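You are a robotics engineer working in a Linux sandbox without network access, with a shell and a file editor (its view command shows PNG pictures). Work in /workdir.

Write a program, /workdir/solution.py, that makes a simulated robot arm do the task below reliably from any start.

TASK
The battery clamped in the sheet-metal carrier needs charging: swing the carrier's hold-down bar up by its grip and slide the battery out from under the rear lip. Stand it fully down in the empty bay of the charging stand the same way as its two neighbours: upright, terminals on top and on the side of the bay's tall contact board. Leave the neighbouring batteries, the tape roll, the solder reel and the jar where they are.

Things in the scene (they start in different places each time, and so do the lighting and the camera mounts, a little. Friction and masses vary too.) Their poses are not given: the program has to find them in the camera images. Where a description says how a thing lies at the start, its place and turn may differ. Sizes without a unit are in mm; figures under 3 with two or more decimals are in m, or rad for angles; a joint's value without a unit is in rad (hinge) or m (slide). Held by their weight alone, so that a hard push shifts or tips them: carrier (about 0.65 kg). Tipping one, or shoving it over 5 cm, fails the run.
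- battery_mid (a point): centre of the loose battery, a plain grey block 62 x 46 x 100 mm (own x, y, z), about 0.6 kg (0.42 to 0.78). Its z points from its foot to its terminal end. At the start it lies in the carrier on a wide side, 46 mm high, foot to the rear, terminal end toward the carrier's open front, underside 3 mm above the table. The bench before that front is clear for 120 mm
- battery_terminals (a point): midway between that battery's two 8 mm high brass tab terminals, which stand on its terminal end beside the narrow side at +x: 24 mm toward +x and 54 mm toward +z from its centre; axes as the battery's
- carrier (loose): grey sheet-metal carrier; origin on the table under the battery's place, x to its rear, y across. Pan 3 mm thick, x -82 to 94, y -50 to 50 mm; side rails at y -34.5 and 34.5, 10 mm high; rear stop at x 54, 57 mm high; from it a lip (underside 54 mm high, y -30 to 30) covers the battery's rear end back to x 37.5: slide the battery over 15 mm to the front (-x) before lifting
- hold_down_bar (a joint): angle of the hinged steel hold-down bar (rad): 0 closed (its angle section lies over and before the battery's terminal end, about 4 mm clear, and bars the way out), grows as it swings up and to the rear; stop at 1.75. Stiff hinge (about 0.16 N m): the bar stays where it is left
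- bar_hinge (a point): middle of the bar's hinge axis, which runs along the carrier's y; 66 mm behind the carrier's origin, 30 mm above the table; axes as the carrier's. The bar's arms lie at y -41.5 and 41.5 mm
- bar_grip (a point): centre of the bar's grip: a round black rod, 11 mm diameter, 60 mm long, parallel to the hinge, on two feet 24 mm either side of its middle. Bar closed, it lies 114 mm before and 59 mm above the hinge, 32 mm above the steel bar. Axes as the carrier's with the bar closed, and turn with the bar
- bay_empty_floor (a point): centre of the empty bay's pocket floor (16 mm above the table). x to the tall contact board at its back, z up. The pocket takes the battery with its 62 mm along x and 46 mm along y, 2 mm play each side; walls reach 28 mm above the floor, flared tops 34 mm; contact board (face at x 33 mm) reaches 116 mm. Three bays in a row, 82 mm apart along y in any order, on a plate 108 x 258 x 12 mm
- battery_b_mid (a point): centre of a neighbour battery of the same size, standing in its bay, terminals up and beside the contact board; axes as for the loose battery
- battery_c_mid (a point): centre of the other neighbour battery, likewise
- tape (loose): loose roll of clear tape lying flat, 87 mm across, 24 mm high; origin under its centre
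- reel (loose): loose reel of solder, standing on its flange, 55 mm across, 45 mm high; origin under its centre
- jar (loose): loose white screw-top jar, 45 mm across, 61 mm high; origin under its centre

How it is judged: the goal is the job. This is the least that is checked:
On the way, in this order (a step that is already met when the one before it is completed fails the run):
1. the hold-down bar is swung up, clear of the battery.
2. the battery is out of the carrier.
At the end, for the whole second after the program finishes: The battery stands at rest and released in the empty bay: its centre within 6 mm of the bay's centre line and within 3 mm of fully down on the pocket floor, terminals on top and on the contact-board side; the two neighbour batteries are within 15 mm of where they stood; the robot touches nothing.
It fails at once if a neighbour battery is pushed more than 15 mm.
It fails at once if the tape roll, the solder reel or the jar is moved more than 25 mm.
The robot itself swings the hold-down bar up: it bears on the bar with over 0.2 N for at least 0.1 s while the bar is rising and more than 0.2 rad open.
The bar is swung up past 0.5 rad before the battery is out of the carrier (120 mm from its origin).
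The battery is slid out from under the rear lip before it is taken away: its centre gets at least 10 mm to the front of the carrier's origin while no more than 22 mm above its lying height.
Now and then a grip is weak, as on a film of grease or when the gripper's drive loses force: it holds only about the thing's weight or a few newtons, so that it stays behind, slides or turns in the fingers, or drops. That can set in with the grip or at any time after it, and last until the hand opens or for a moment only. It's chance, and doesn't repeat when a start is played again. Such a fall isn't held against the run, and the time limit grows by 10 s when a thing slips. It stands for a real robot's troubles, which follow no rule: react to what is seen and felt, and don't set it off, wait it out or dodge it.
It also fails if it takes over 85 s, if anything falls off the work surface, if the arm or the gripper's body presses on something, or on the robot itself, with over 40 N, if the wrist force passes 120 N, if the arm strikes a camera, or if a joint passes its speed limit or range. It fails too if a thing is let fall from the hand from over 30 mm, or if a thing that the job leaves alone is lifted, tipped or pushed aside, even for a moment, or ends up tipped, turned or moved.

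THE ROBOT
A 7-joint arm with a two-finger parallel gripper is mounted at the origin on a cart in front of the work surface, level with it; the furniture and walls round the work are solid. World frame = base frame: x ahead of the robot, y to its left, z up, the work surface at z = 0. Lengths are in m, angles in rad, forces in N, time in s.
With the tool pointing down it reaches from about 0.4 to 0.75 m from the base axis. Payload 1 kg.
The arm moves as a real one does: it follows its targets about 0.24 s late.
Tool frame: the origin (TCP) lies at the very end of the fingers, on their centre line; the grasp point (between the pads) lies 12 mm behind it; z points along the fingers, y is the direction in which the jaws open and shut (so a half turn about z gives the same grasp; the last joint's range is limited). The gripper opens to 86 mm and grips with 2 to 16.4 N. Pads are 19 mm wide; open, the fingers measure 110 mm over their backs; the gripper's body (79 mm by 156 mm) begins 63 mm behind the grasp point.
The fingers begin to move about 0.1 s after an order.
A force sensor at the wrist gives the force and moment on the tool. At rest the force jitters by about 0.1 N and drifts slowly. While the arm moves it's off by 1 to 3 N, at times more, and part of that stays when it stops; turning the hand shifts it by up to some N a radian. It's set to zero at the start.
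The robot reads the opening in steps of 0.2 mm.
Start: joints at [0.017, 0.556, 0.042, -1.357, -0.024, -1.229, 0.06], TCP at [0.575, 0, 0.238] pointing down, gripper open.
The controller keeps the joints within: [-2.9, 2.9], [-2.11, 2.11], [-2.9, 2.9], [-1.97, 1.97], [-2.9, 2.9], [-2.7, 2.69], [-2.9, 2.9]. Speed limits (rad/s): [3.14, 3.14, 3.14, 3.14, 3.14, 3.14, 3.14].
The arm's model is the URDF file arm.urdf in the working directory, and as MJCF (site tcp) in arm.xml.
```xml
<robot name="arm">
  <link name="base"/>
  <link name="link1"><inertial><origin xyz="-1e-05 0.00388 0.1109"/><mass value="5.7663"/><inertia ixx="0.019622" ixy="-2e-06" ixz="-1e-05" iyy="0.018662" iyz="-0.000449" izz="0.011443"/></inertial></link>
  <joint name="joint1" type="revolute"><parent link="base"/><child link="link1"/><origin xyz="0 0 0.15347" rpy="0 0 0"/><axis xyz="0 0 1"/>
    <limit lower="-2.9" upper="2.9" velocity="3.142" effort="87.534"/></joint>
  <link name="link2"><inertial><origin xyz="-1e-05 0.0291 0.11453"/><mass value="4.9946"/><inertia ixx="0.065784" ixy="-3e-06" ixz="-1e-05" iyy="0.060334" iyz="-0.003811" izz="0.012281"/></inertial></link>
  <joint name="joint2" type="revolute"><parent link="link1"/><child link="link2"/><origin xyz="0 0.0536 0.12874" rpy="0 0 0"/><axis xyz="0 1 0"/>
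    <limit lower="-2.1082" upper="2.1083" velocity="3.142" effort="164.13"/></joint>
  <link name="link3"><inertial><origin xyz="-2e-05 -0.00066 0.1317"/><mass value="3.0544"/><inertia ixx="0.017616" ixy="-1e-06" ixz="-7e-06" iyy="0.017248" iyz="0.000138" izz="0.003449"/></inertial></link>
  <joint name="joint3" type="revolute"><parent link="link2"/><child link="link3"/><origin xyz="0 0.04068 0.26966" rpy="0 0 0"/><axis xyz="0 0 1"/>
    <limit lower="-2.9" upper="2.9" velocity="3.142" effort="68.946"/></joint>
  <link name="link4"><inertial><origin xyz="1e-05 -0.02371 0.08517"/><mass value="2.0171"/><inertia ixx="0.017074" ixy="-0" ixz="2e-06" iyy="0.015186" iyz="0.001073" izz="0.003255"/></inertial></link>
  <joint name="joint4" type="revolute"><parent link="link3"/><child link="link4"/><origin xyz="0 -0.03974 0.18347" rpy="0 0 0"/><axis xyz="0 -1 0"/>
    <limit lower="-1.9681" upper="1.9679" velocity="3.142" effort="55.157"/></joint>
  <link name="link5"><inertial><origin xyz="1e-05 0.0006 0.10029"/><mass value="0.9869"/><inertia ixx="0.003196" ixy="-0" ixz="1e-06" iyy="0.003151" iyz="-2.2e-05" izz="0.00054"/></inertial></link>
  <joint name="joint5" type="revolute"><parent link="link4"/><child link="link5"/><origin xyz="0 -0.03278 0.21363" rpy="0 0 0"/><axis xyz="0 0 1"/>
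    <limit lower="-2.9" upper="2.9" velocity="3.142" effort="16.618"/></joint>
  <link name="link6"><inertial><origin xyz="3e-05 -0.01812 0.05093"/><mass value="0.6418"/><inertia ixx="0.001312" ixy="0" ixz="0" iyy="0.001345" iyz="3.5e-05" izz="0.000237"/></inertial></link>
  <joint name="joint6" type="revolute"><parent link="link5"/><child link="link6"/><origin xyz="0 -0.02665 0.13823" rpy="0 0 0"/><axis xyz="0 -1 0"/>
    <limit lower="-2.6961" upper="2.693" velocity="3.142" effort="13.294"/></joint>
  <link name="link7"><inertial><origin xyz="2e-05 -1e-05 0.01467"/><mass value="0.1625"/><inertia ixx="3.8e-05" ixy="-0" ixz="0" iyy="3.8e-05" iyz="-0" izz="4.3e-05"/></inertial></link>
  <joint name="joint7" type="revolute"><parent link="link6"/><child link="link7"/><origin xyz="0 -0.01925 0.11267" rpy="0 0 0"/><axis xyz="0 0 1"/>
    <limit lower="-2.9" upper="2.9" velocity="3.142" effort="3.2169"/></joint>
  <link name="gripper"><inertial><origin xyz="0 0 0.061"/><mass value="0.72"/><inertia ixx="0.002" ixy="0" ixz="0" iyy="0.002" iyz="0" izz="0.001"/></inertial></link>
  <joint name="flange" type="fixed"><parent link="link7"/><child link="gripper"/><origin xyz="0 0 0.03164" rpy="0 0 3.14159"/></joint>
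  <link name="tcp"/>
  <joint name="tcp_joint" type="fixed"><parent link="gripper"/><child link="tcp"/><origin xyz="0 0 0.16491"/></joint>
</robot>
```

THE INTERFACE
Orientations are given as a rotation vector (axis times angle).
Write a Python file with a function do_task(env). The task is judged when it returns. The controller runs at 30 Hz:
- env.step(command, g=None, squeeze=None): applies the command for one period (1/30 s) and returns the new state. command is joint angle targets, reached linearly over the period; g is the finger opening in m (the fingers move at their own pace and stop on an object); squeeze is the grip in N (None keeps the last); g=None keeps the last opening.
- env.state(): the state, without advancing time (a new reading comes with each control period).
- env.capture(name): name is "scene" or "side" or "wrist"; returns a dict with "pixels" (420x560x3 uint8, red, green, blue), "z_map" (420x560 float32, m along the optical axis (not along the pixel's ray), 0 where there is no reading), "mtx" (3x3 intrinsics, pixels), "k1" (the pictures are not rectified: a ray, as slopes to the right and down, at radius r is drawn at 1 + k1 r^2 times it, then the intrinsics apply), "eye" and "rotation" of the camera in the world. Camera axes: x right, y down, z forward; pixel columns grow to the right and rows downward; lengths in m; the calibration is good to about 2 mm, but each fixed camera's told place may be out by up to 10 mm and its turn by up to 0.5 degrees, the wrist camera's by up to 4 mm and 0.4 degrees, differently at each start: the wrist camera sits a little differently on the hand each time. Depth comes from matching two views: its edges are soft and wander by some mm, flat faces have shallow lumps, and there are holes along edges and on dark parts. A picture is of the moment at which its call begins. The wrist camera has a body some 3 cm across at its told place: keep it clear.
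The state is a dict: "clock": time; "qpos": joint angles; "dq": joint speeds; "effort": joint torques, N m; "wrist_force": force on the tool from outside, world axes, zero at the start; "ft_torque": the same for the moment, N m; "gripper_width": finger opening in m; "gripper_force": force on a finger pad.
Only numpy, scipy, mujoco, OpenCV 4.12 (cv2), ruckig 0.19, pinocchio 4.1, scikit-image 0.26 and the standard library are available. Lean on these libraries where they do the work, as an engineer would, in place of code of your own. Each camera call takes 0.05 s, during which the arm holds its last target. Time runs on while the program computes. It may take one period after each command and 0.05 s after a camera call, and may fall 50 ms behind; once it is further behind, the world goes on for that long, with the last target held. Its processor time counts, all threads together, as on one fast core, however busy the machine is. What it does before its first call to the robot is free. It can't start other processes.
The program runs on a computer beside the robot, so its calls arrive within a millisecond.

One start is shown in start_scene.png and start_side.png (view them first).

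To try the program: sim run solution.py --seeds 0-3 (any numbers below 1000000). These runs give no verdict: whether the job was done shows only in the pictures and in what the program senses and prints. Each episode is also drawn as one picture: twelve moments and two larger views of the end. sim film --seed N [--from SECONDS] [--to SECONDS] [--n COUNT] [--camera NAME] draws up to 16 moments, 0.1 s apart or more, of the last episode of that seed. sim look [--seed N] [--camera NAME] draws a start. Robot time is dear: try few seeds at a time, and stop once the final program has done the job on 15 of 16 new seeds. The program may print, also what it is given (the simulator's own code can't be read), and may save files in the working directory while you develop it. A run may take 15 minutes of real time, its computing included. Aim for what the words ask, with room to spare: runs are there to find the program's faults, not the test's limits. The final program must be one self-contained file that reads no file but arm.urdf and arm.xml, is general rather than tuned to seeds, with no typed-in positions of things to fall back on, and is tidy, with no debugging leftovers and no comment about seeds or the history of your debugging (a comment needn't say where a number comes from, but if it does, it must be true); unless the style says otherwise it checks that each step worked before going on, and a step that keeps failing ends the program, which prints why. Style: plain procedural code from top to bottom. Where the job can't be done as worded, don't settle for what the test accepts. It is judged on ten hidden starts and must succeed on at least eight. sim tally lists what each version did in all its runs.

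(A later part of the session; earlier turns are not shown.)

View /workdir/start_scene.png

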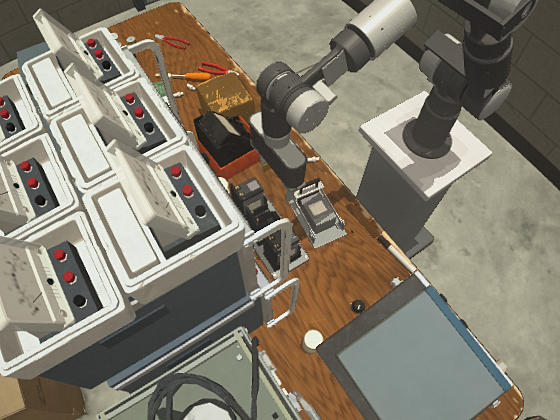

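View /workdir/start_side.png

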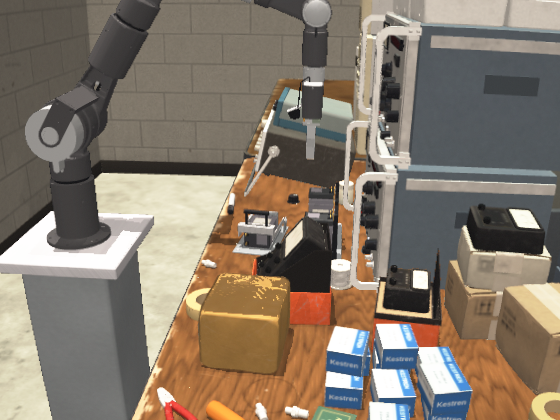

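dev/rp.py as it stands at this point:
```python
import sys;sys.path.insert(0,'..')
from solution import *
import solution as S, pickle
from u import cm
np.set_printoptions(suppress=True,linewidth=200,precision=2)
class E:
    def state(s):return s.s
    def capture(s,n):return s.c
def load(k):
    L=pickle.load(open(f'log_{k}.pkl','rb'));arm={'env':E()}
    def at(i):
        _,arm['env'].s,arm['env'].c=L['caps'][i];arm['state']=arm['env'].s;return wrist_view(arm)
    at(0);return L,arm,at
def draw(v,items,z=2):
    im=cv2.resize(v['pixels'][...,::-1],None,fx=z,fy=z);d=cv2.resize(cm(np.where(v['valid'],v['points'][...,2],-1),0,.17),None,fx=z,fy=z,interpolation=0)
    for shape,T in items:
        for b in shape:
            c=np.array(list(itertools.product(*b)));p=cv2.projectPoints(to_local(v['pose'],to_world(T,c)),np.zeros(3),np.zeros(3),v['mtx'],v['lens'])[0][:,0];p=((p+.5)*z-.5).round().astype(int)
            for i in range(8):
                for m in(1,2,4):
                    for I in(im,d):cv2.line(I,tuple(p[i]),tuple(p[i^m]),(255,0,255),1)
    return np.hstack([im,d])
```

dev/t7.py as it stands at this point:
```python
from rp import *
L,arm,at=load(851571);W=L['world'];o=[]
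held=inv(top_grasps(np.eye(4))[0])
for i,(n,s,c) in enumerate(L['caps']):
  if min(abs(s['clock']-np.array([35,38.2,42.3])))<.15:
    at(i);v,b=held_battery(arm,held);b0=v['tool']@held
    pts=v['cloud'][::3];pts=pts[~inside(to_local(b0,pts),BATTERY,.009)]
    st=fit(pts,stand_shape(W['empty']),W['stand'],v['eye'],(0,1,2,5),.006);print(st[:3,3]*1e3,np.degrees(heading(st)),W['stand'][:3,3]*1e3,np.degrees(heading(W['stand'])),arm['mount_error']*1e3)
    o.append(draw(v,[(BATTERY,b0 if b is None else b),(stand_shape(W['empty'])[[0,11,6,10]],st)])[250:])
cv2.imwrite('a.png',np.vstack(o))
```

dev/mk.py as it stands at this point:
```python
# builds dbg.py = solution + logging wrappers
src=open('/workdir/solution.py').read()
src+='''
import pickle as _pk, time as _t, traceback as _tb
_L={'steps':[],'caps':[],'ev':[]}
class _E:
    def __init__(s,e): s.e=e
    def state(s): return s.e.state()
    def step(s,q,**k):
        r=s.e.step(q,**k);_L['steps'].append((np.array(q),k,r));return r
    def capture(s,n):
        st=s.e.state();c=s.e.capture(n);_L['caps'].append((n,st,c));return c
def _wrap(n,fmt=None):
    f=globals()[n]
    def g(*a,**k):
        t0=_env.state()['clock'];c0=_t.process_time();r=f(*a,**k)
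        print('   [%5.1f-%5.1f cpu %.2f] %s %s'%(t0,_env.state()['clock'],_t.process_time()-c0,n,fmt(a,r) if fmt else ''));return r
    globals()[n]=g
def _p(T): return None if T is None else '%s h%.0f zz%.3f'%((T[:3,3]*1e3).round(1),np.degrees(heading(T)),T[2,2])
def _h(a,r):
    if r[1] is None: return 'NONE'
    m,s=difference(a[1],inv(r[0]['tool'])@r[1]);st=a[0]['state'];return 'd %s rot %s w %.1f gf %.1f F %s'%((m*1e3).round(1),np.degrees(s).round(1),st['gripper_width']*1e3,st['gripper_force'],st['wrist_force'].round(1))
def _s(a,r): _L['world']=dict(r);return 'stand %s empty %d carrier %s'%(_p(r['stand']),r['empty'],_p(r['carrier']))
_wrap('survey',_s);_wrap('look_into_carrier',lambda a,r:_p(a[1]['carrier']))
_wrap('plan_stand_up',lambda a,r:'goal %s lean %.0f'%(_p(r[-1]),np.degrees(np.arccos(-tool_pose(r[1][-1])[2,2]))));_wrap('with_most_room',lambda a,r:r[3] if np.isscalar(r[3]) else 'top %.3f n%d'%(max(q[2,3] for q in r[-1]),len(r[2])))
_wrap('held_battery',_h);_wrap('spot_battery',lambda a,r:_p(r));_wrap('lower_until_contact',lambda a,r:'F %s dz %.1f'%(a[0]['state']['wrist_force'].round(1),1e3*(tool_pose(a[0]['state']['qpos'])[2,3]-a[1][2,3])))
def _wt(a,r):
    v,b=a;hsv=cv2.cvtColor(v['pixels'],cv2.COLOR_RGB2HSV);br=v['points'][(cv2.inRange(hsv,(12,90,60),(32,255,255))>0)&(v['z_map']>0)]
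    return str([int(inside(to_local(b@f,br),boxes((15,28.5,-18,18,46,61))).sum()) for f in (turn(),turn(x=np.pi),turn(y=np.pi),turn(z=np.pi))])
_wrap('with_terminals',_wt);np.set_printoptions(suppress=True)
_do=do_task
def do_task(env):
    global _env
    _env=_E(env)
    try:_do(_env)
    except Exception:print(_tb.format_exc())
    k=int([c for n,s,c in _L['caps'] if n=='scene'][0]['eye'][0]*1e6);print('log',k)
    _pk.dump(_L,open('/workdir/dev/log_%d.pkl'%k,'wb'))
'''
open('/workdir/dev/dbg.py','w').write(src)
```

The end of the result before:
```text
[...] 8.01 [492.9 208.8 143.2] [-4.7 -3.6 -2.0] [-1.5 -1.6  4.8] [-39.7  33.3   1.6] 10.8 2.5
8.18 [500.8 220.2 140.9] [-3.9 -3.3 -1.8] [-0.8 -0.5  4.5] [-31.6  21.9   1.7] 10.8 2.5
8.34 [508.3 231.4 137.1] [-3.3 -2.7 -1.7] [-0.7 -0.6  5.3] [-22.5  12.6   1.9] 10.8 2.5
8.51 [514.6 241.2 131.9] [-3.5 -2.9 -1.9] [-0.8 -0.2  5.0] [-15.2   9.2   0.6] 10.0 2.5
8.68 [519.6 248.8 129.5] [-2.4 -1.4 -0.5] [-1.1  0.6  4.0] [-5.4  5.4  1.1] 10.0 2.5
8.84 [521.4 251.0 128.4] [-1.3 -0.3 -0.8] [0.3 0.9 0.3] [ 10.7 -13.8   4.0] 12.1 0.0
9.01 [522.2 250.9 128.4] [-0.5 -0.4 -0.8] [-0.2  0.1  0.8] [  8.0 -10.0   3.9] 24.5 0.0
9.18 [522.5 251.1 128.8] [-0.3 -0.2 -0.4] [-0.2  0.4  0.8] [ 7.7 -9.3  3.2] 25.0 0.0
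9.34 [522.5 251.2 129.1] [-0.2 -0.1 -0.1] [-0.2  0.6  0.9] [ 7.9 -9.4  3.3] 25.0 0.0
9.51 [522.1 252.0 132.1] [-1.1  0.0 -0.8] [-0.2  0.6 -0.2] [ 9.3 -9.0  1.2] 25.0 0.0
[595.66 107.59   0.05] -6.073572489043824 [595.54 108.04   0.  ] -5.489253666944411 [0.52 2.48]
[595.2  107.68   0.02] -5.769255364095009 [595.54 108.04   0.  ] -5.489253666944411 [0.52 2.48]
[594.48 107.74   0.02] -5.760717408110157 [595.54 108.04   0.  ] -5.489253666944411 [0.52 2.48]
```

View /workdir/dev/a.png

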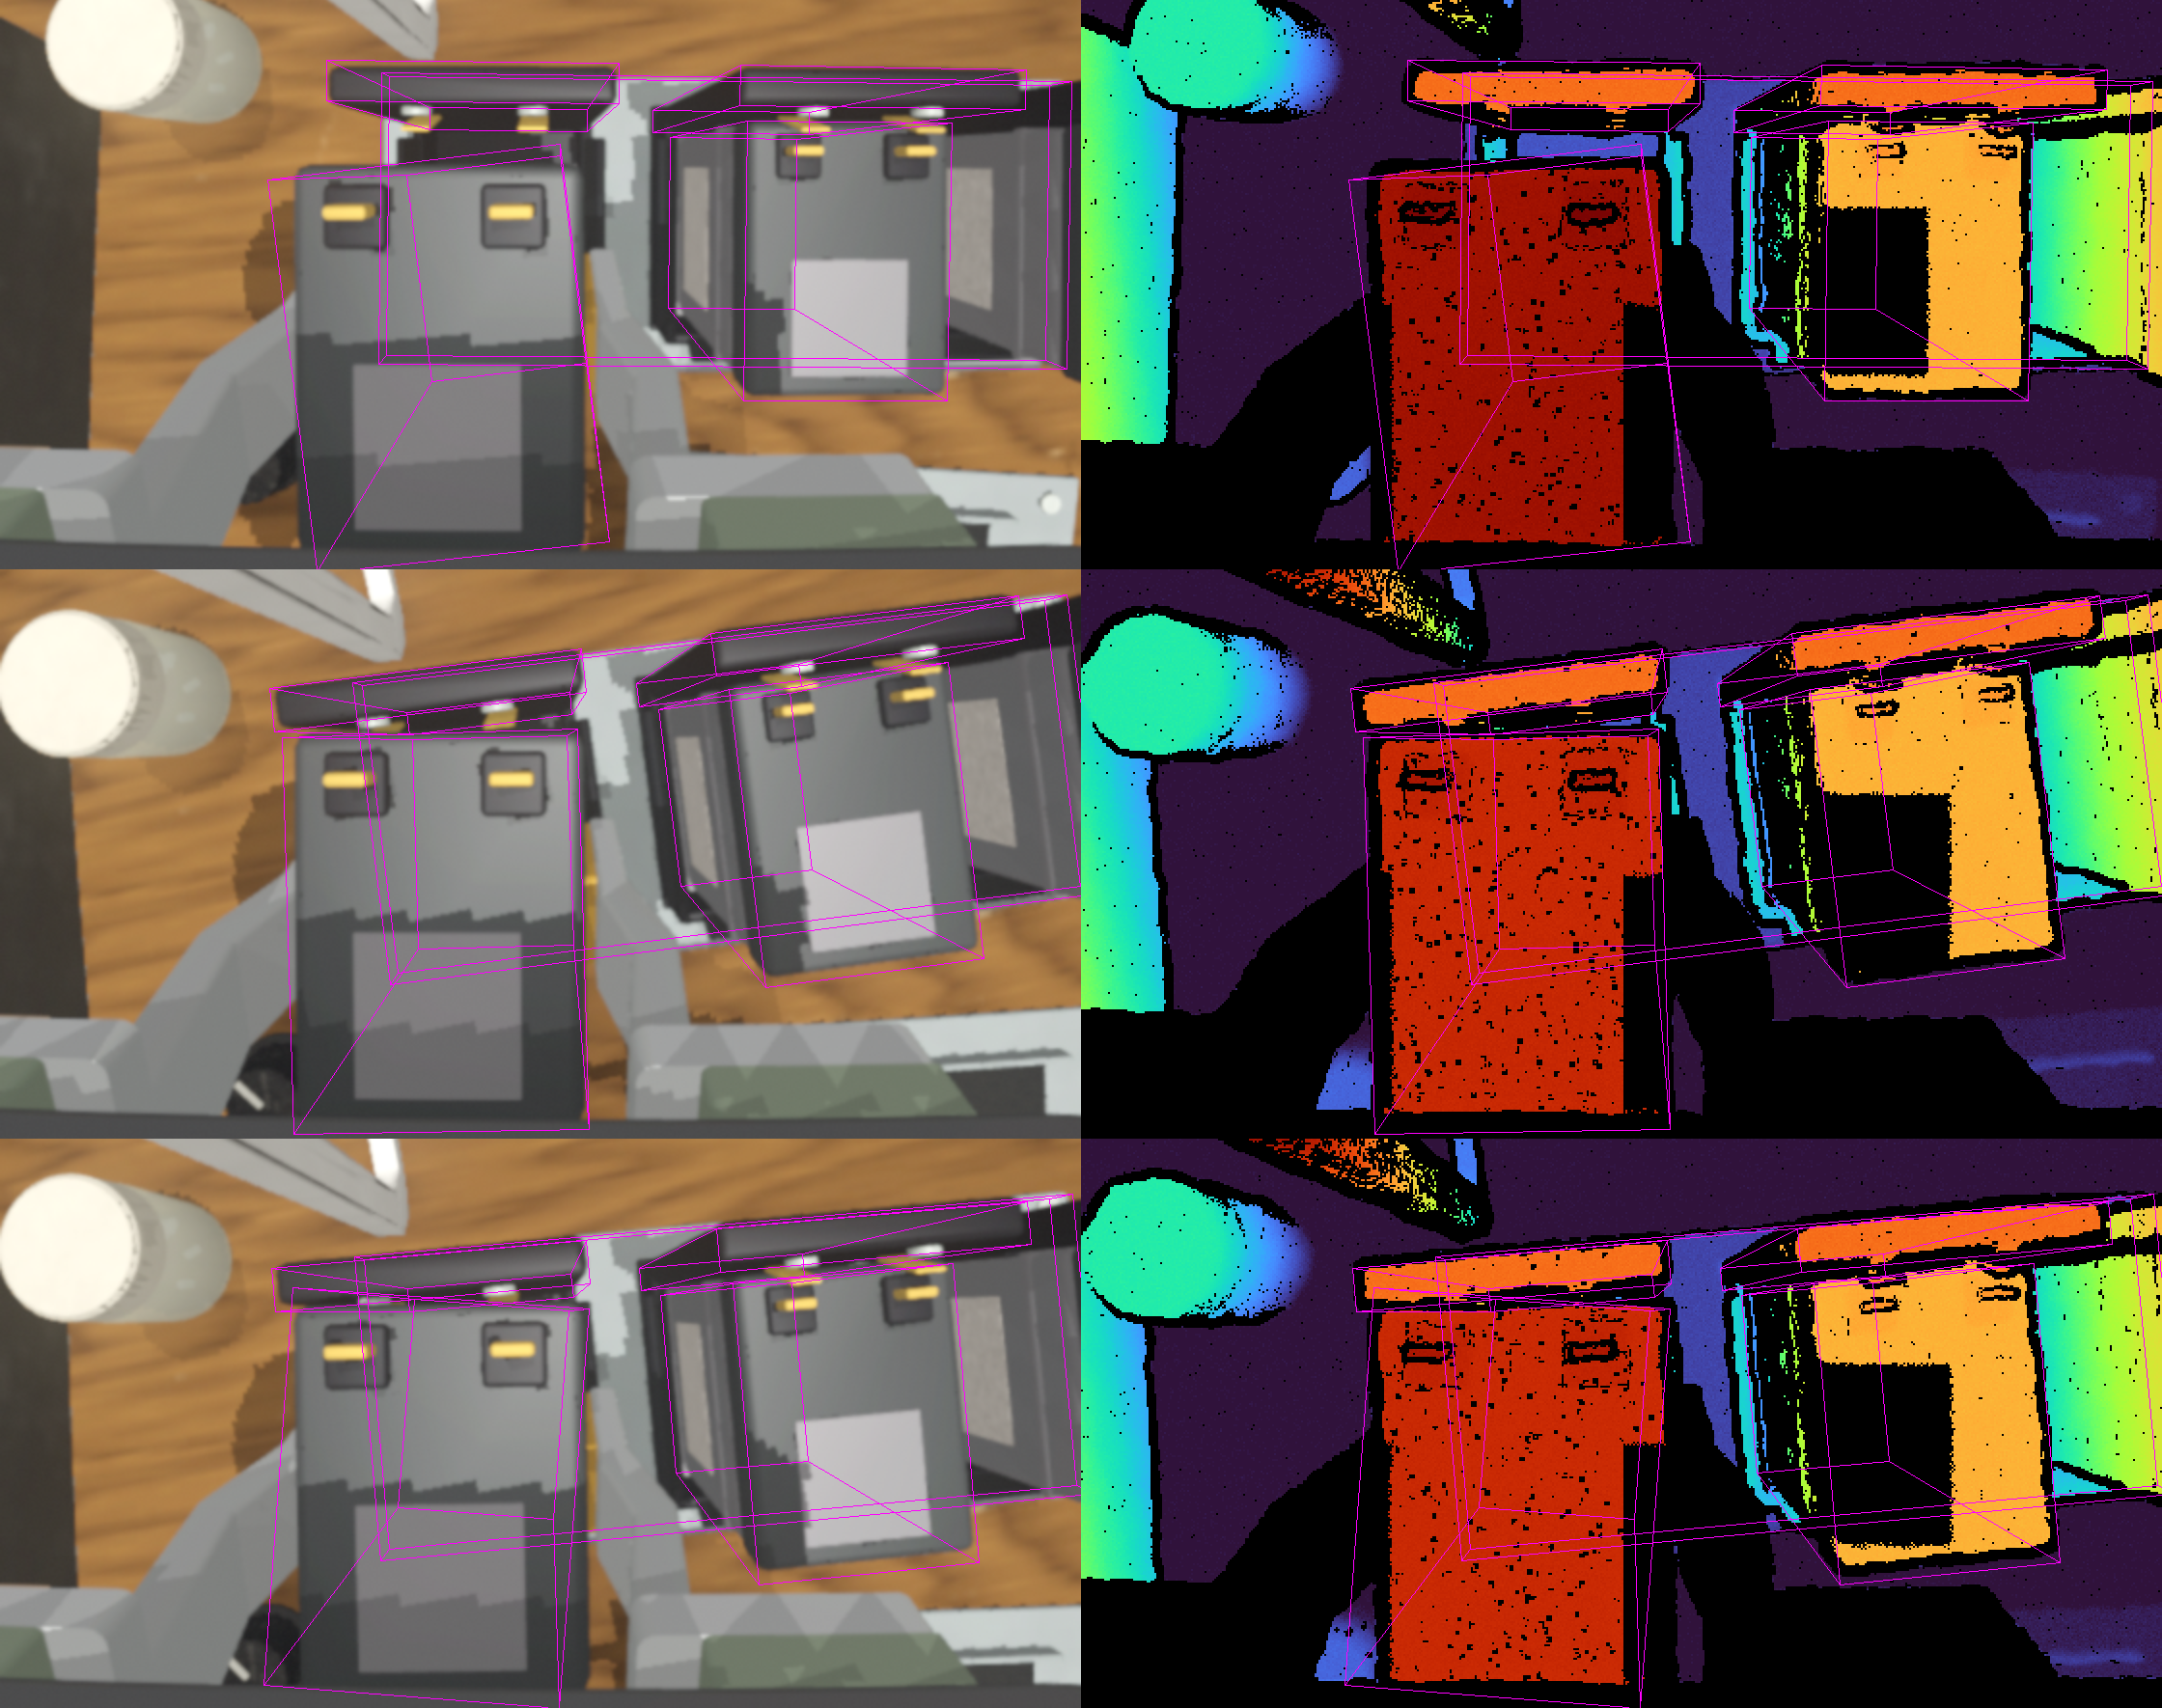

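```bash
cd /workdir; sim film --seed 22 --from 45 --to 52 --n 8 --camera side; cd dev; cat > t7.py <<'E'
from rp import *
import glob
o=[]
for f in sorted(glob.glob('log_*.pkl')):
  L,arm,at=load(f[4:-4]);W=L['world']
  I=[i for i,(n,s,c) in enumerate(L['caps']) if abs(s['gripper_width']-.062)<.002][-3:-1]
  o.append(np.hstack([cv2.resize(L['caps'][i][2]['pixels'][...,::-1],None,fx=.5,fy=.5) for i in I]))
o+=[o[0]*0]*(-len(o)%3)
P=W['clutter'];im=np.zeros((600,1680,3),np.uint8)
for p in P:
    cv2.circle(im,(int(600-p[1]*1000),int(590-p[2]*1000)),2,cm(np.array([[p[0]]]),.55,.75)[0,0].tolist(),-1)
    if abs(p[1])<.25:cv2.circle(im,(int(800+p[0]*1000),int(590-p[2]*1000)),2,cm(np.array([[p[1]]]),-.25,.25)[0,0].tolist(),-1)
cv2.imwrite('a.png',np.vstack([np.hstack(o[i:i+3]) for i in range(0,len(o),3)]+[im]))
E
python3 t7.py; ls -t ../pics | head -1
```

View /workdir/dev/a.png

```text
picture: /workdir/pics/part_0_22.png
part_0_22.png
```

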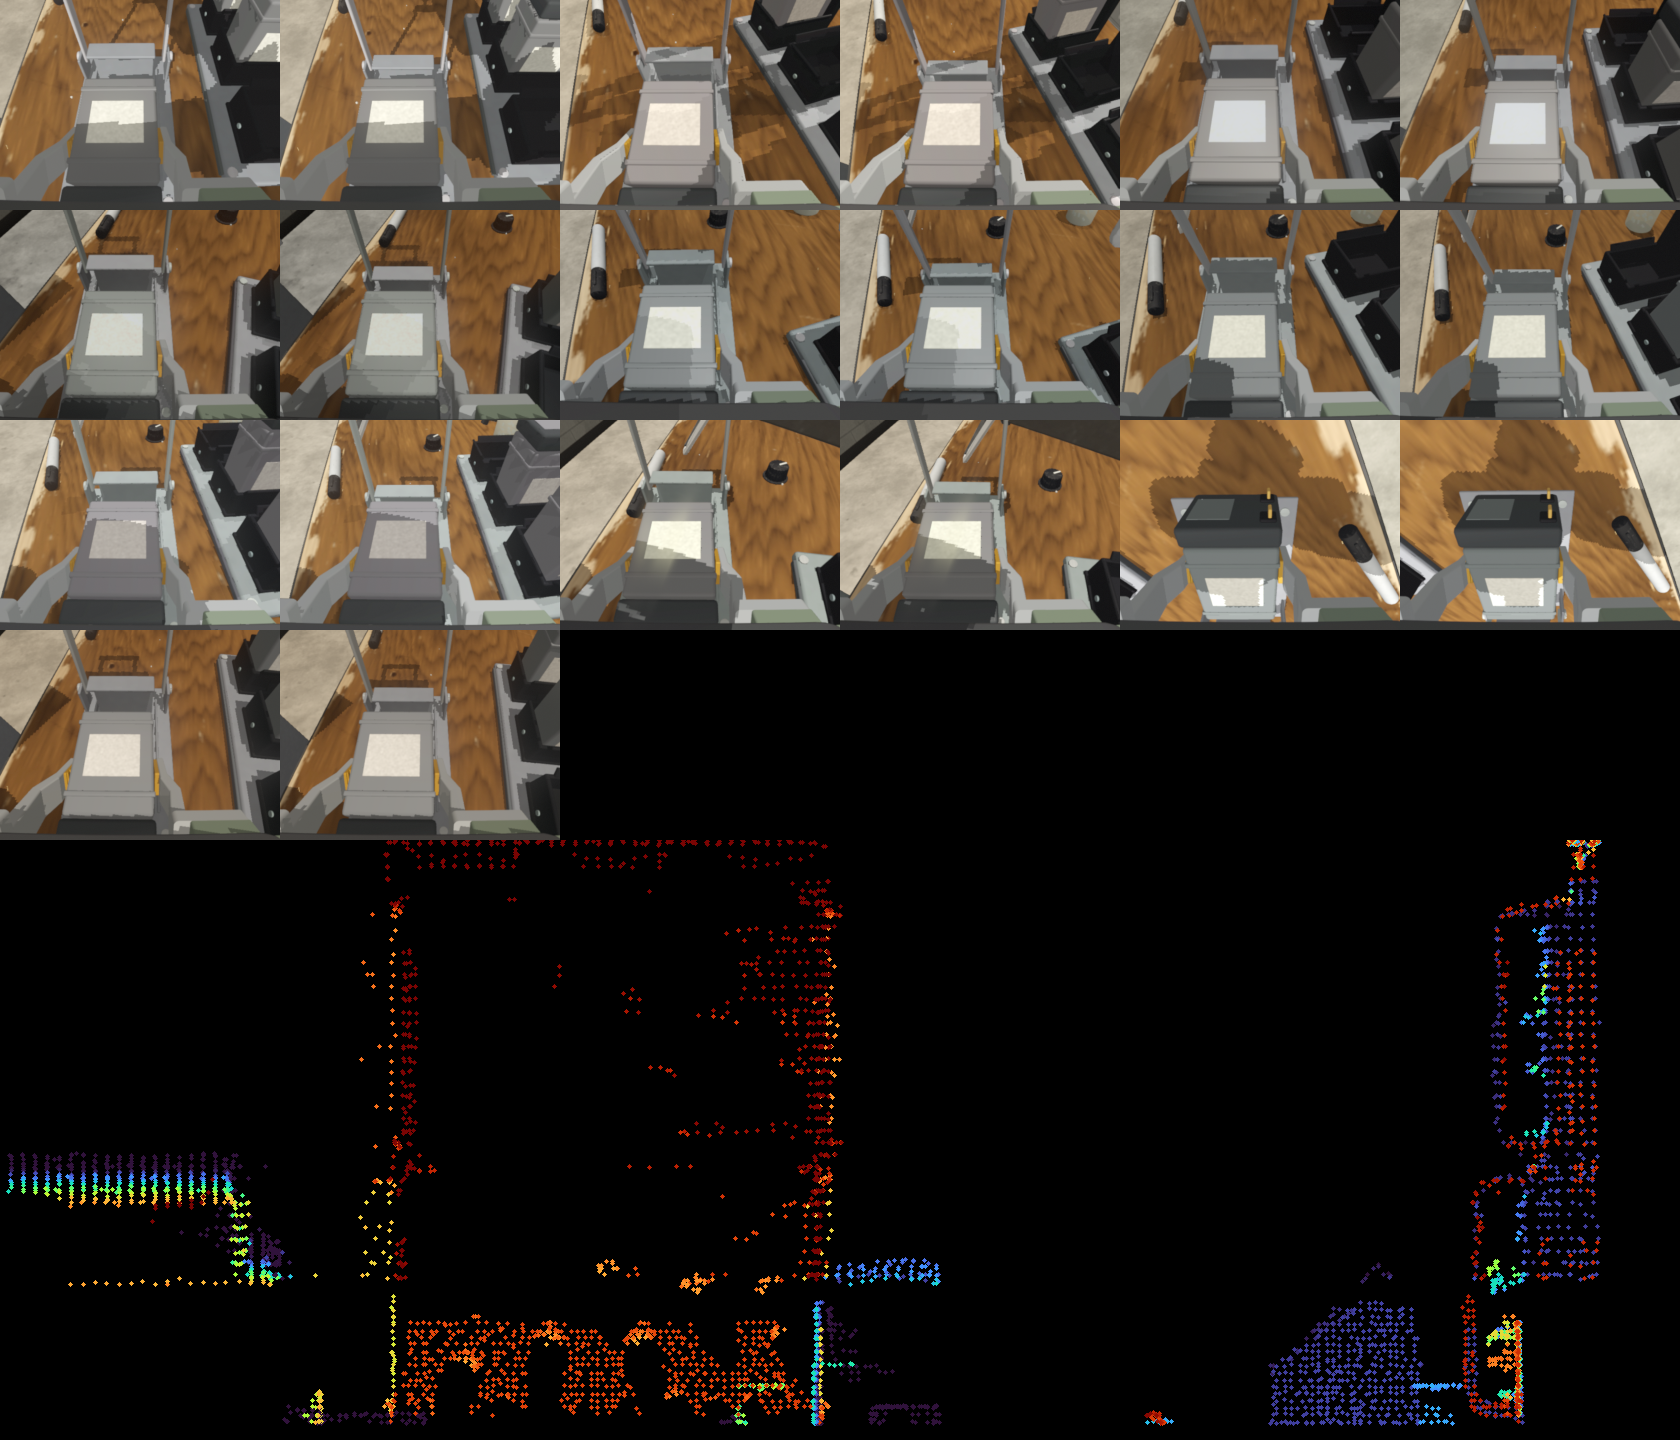

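View /workdir/pics/part_0_22.png

```bash
cd /workdir; sim film --seed 22 --from 45 --to 52 --n 8 --camera wrist; sed 's/^    try:_do(_env)/    try:survey({"env":_env,"state":env.state(),"q":env.state()["qpos"]})/' dev/dbg.py > dev/sv.py; sim run dev/sv.py --seeds 22 | tail -4; ls -t pics | head -3
```

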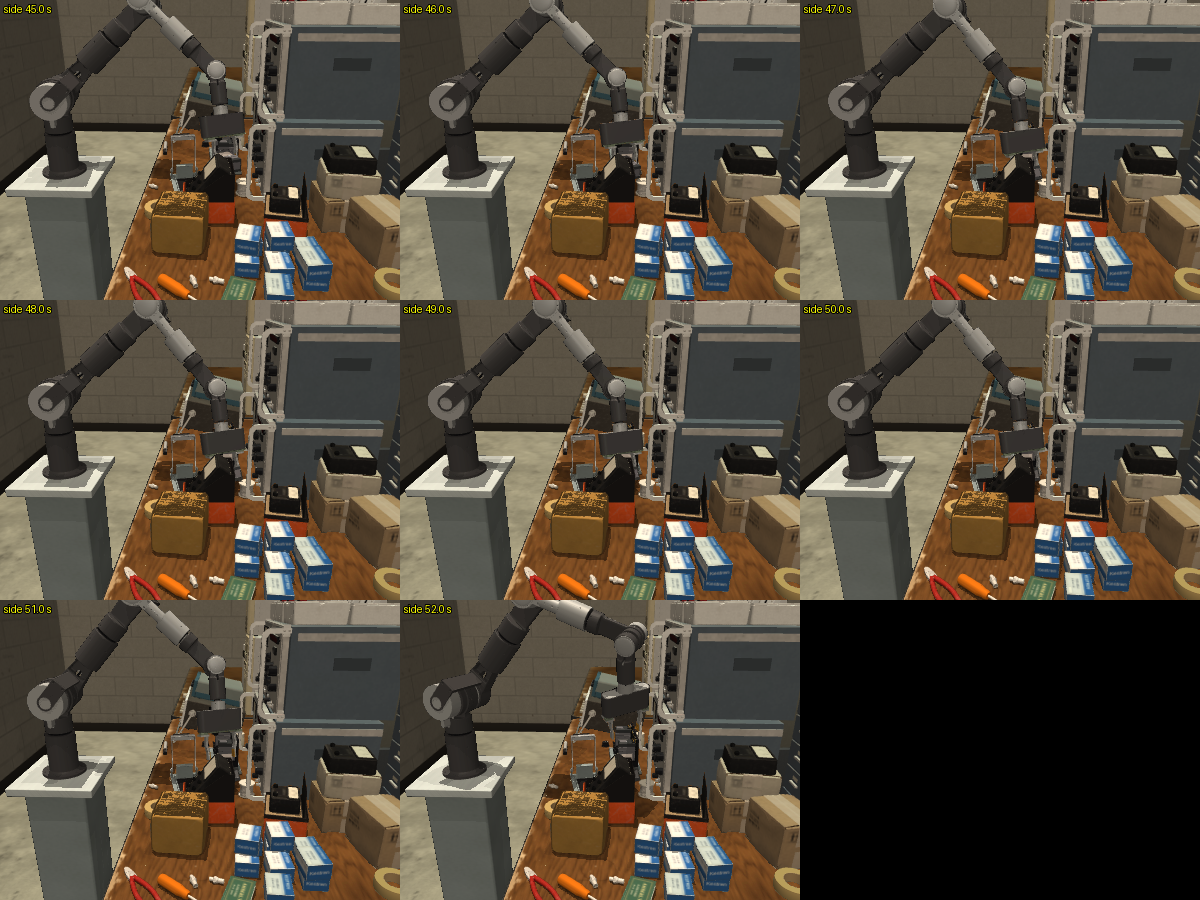

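```text
picture: /workdir/pics/part_1_22.png
       [  0.0-  3.1 cpu 0.37] survey stand [603.9 120.2   0. ] h4 zz1.000 empty 0 carrier [475.4 -98.2   0. ] h102 zz1.000
    log 827518
seed 22 drawn, picture: /workdir/pics/film_22_22.png
1 run
film_22_22.png
part_1_22.png
part_0_22.png
```

View /workdir/pics/part_1_22.png

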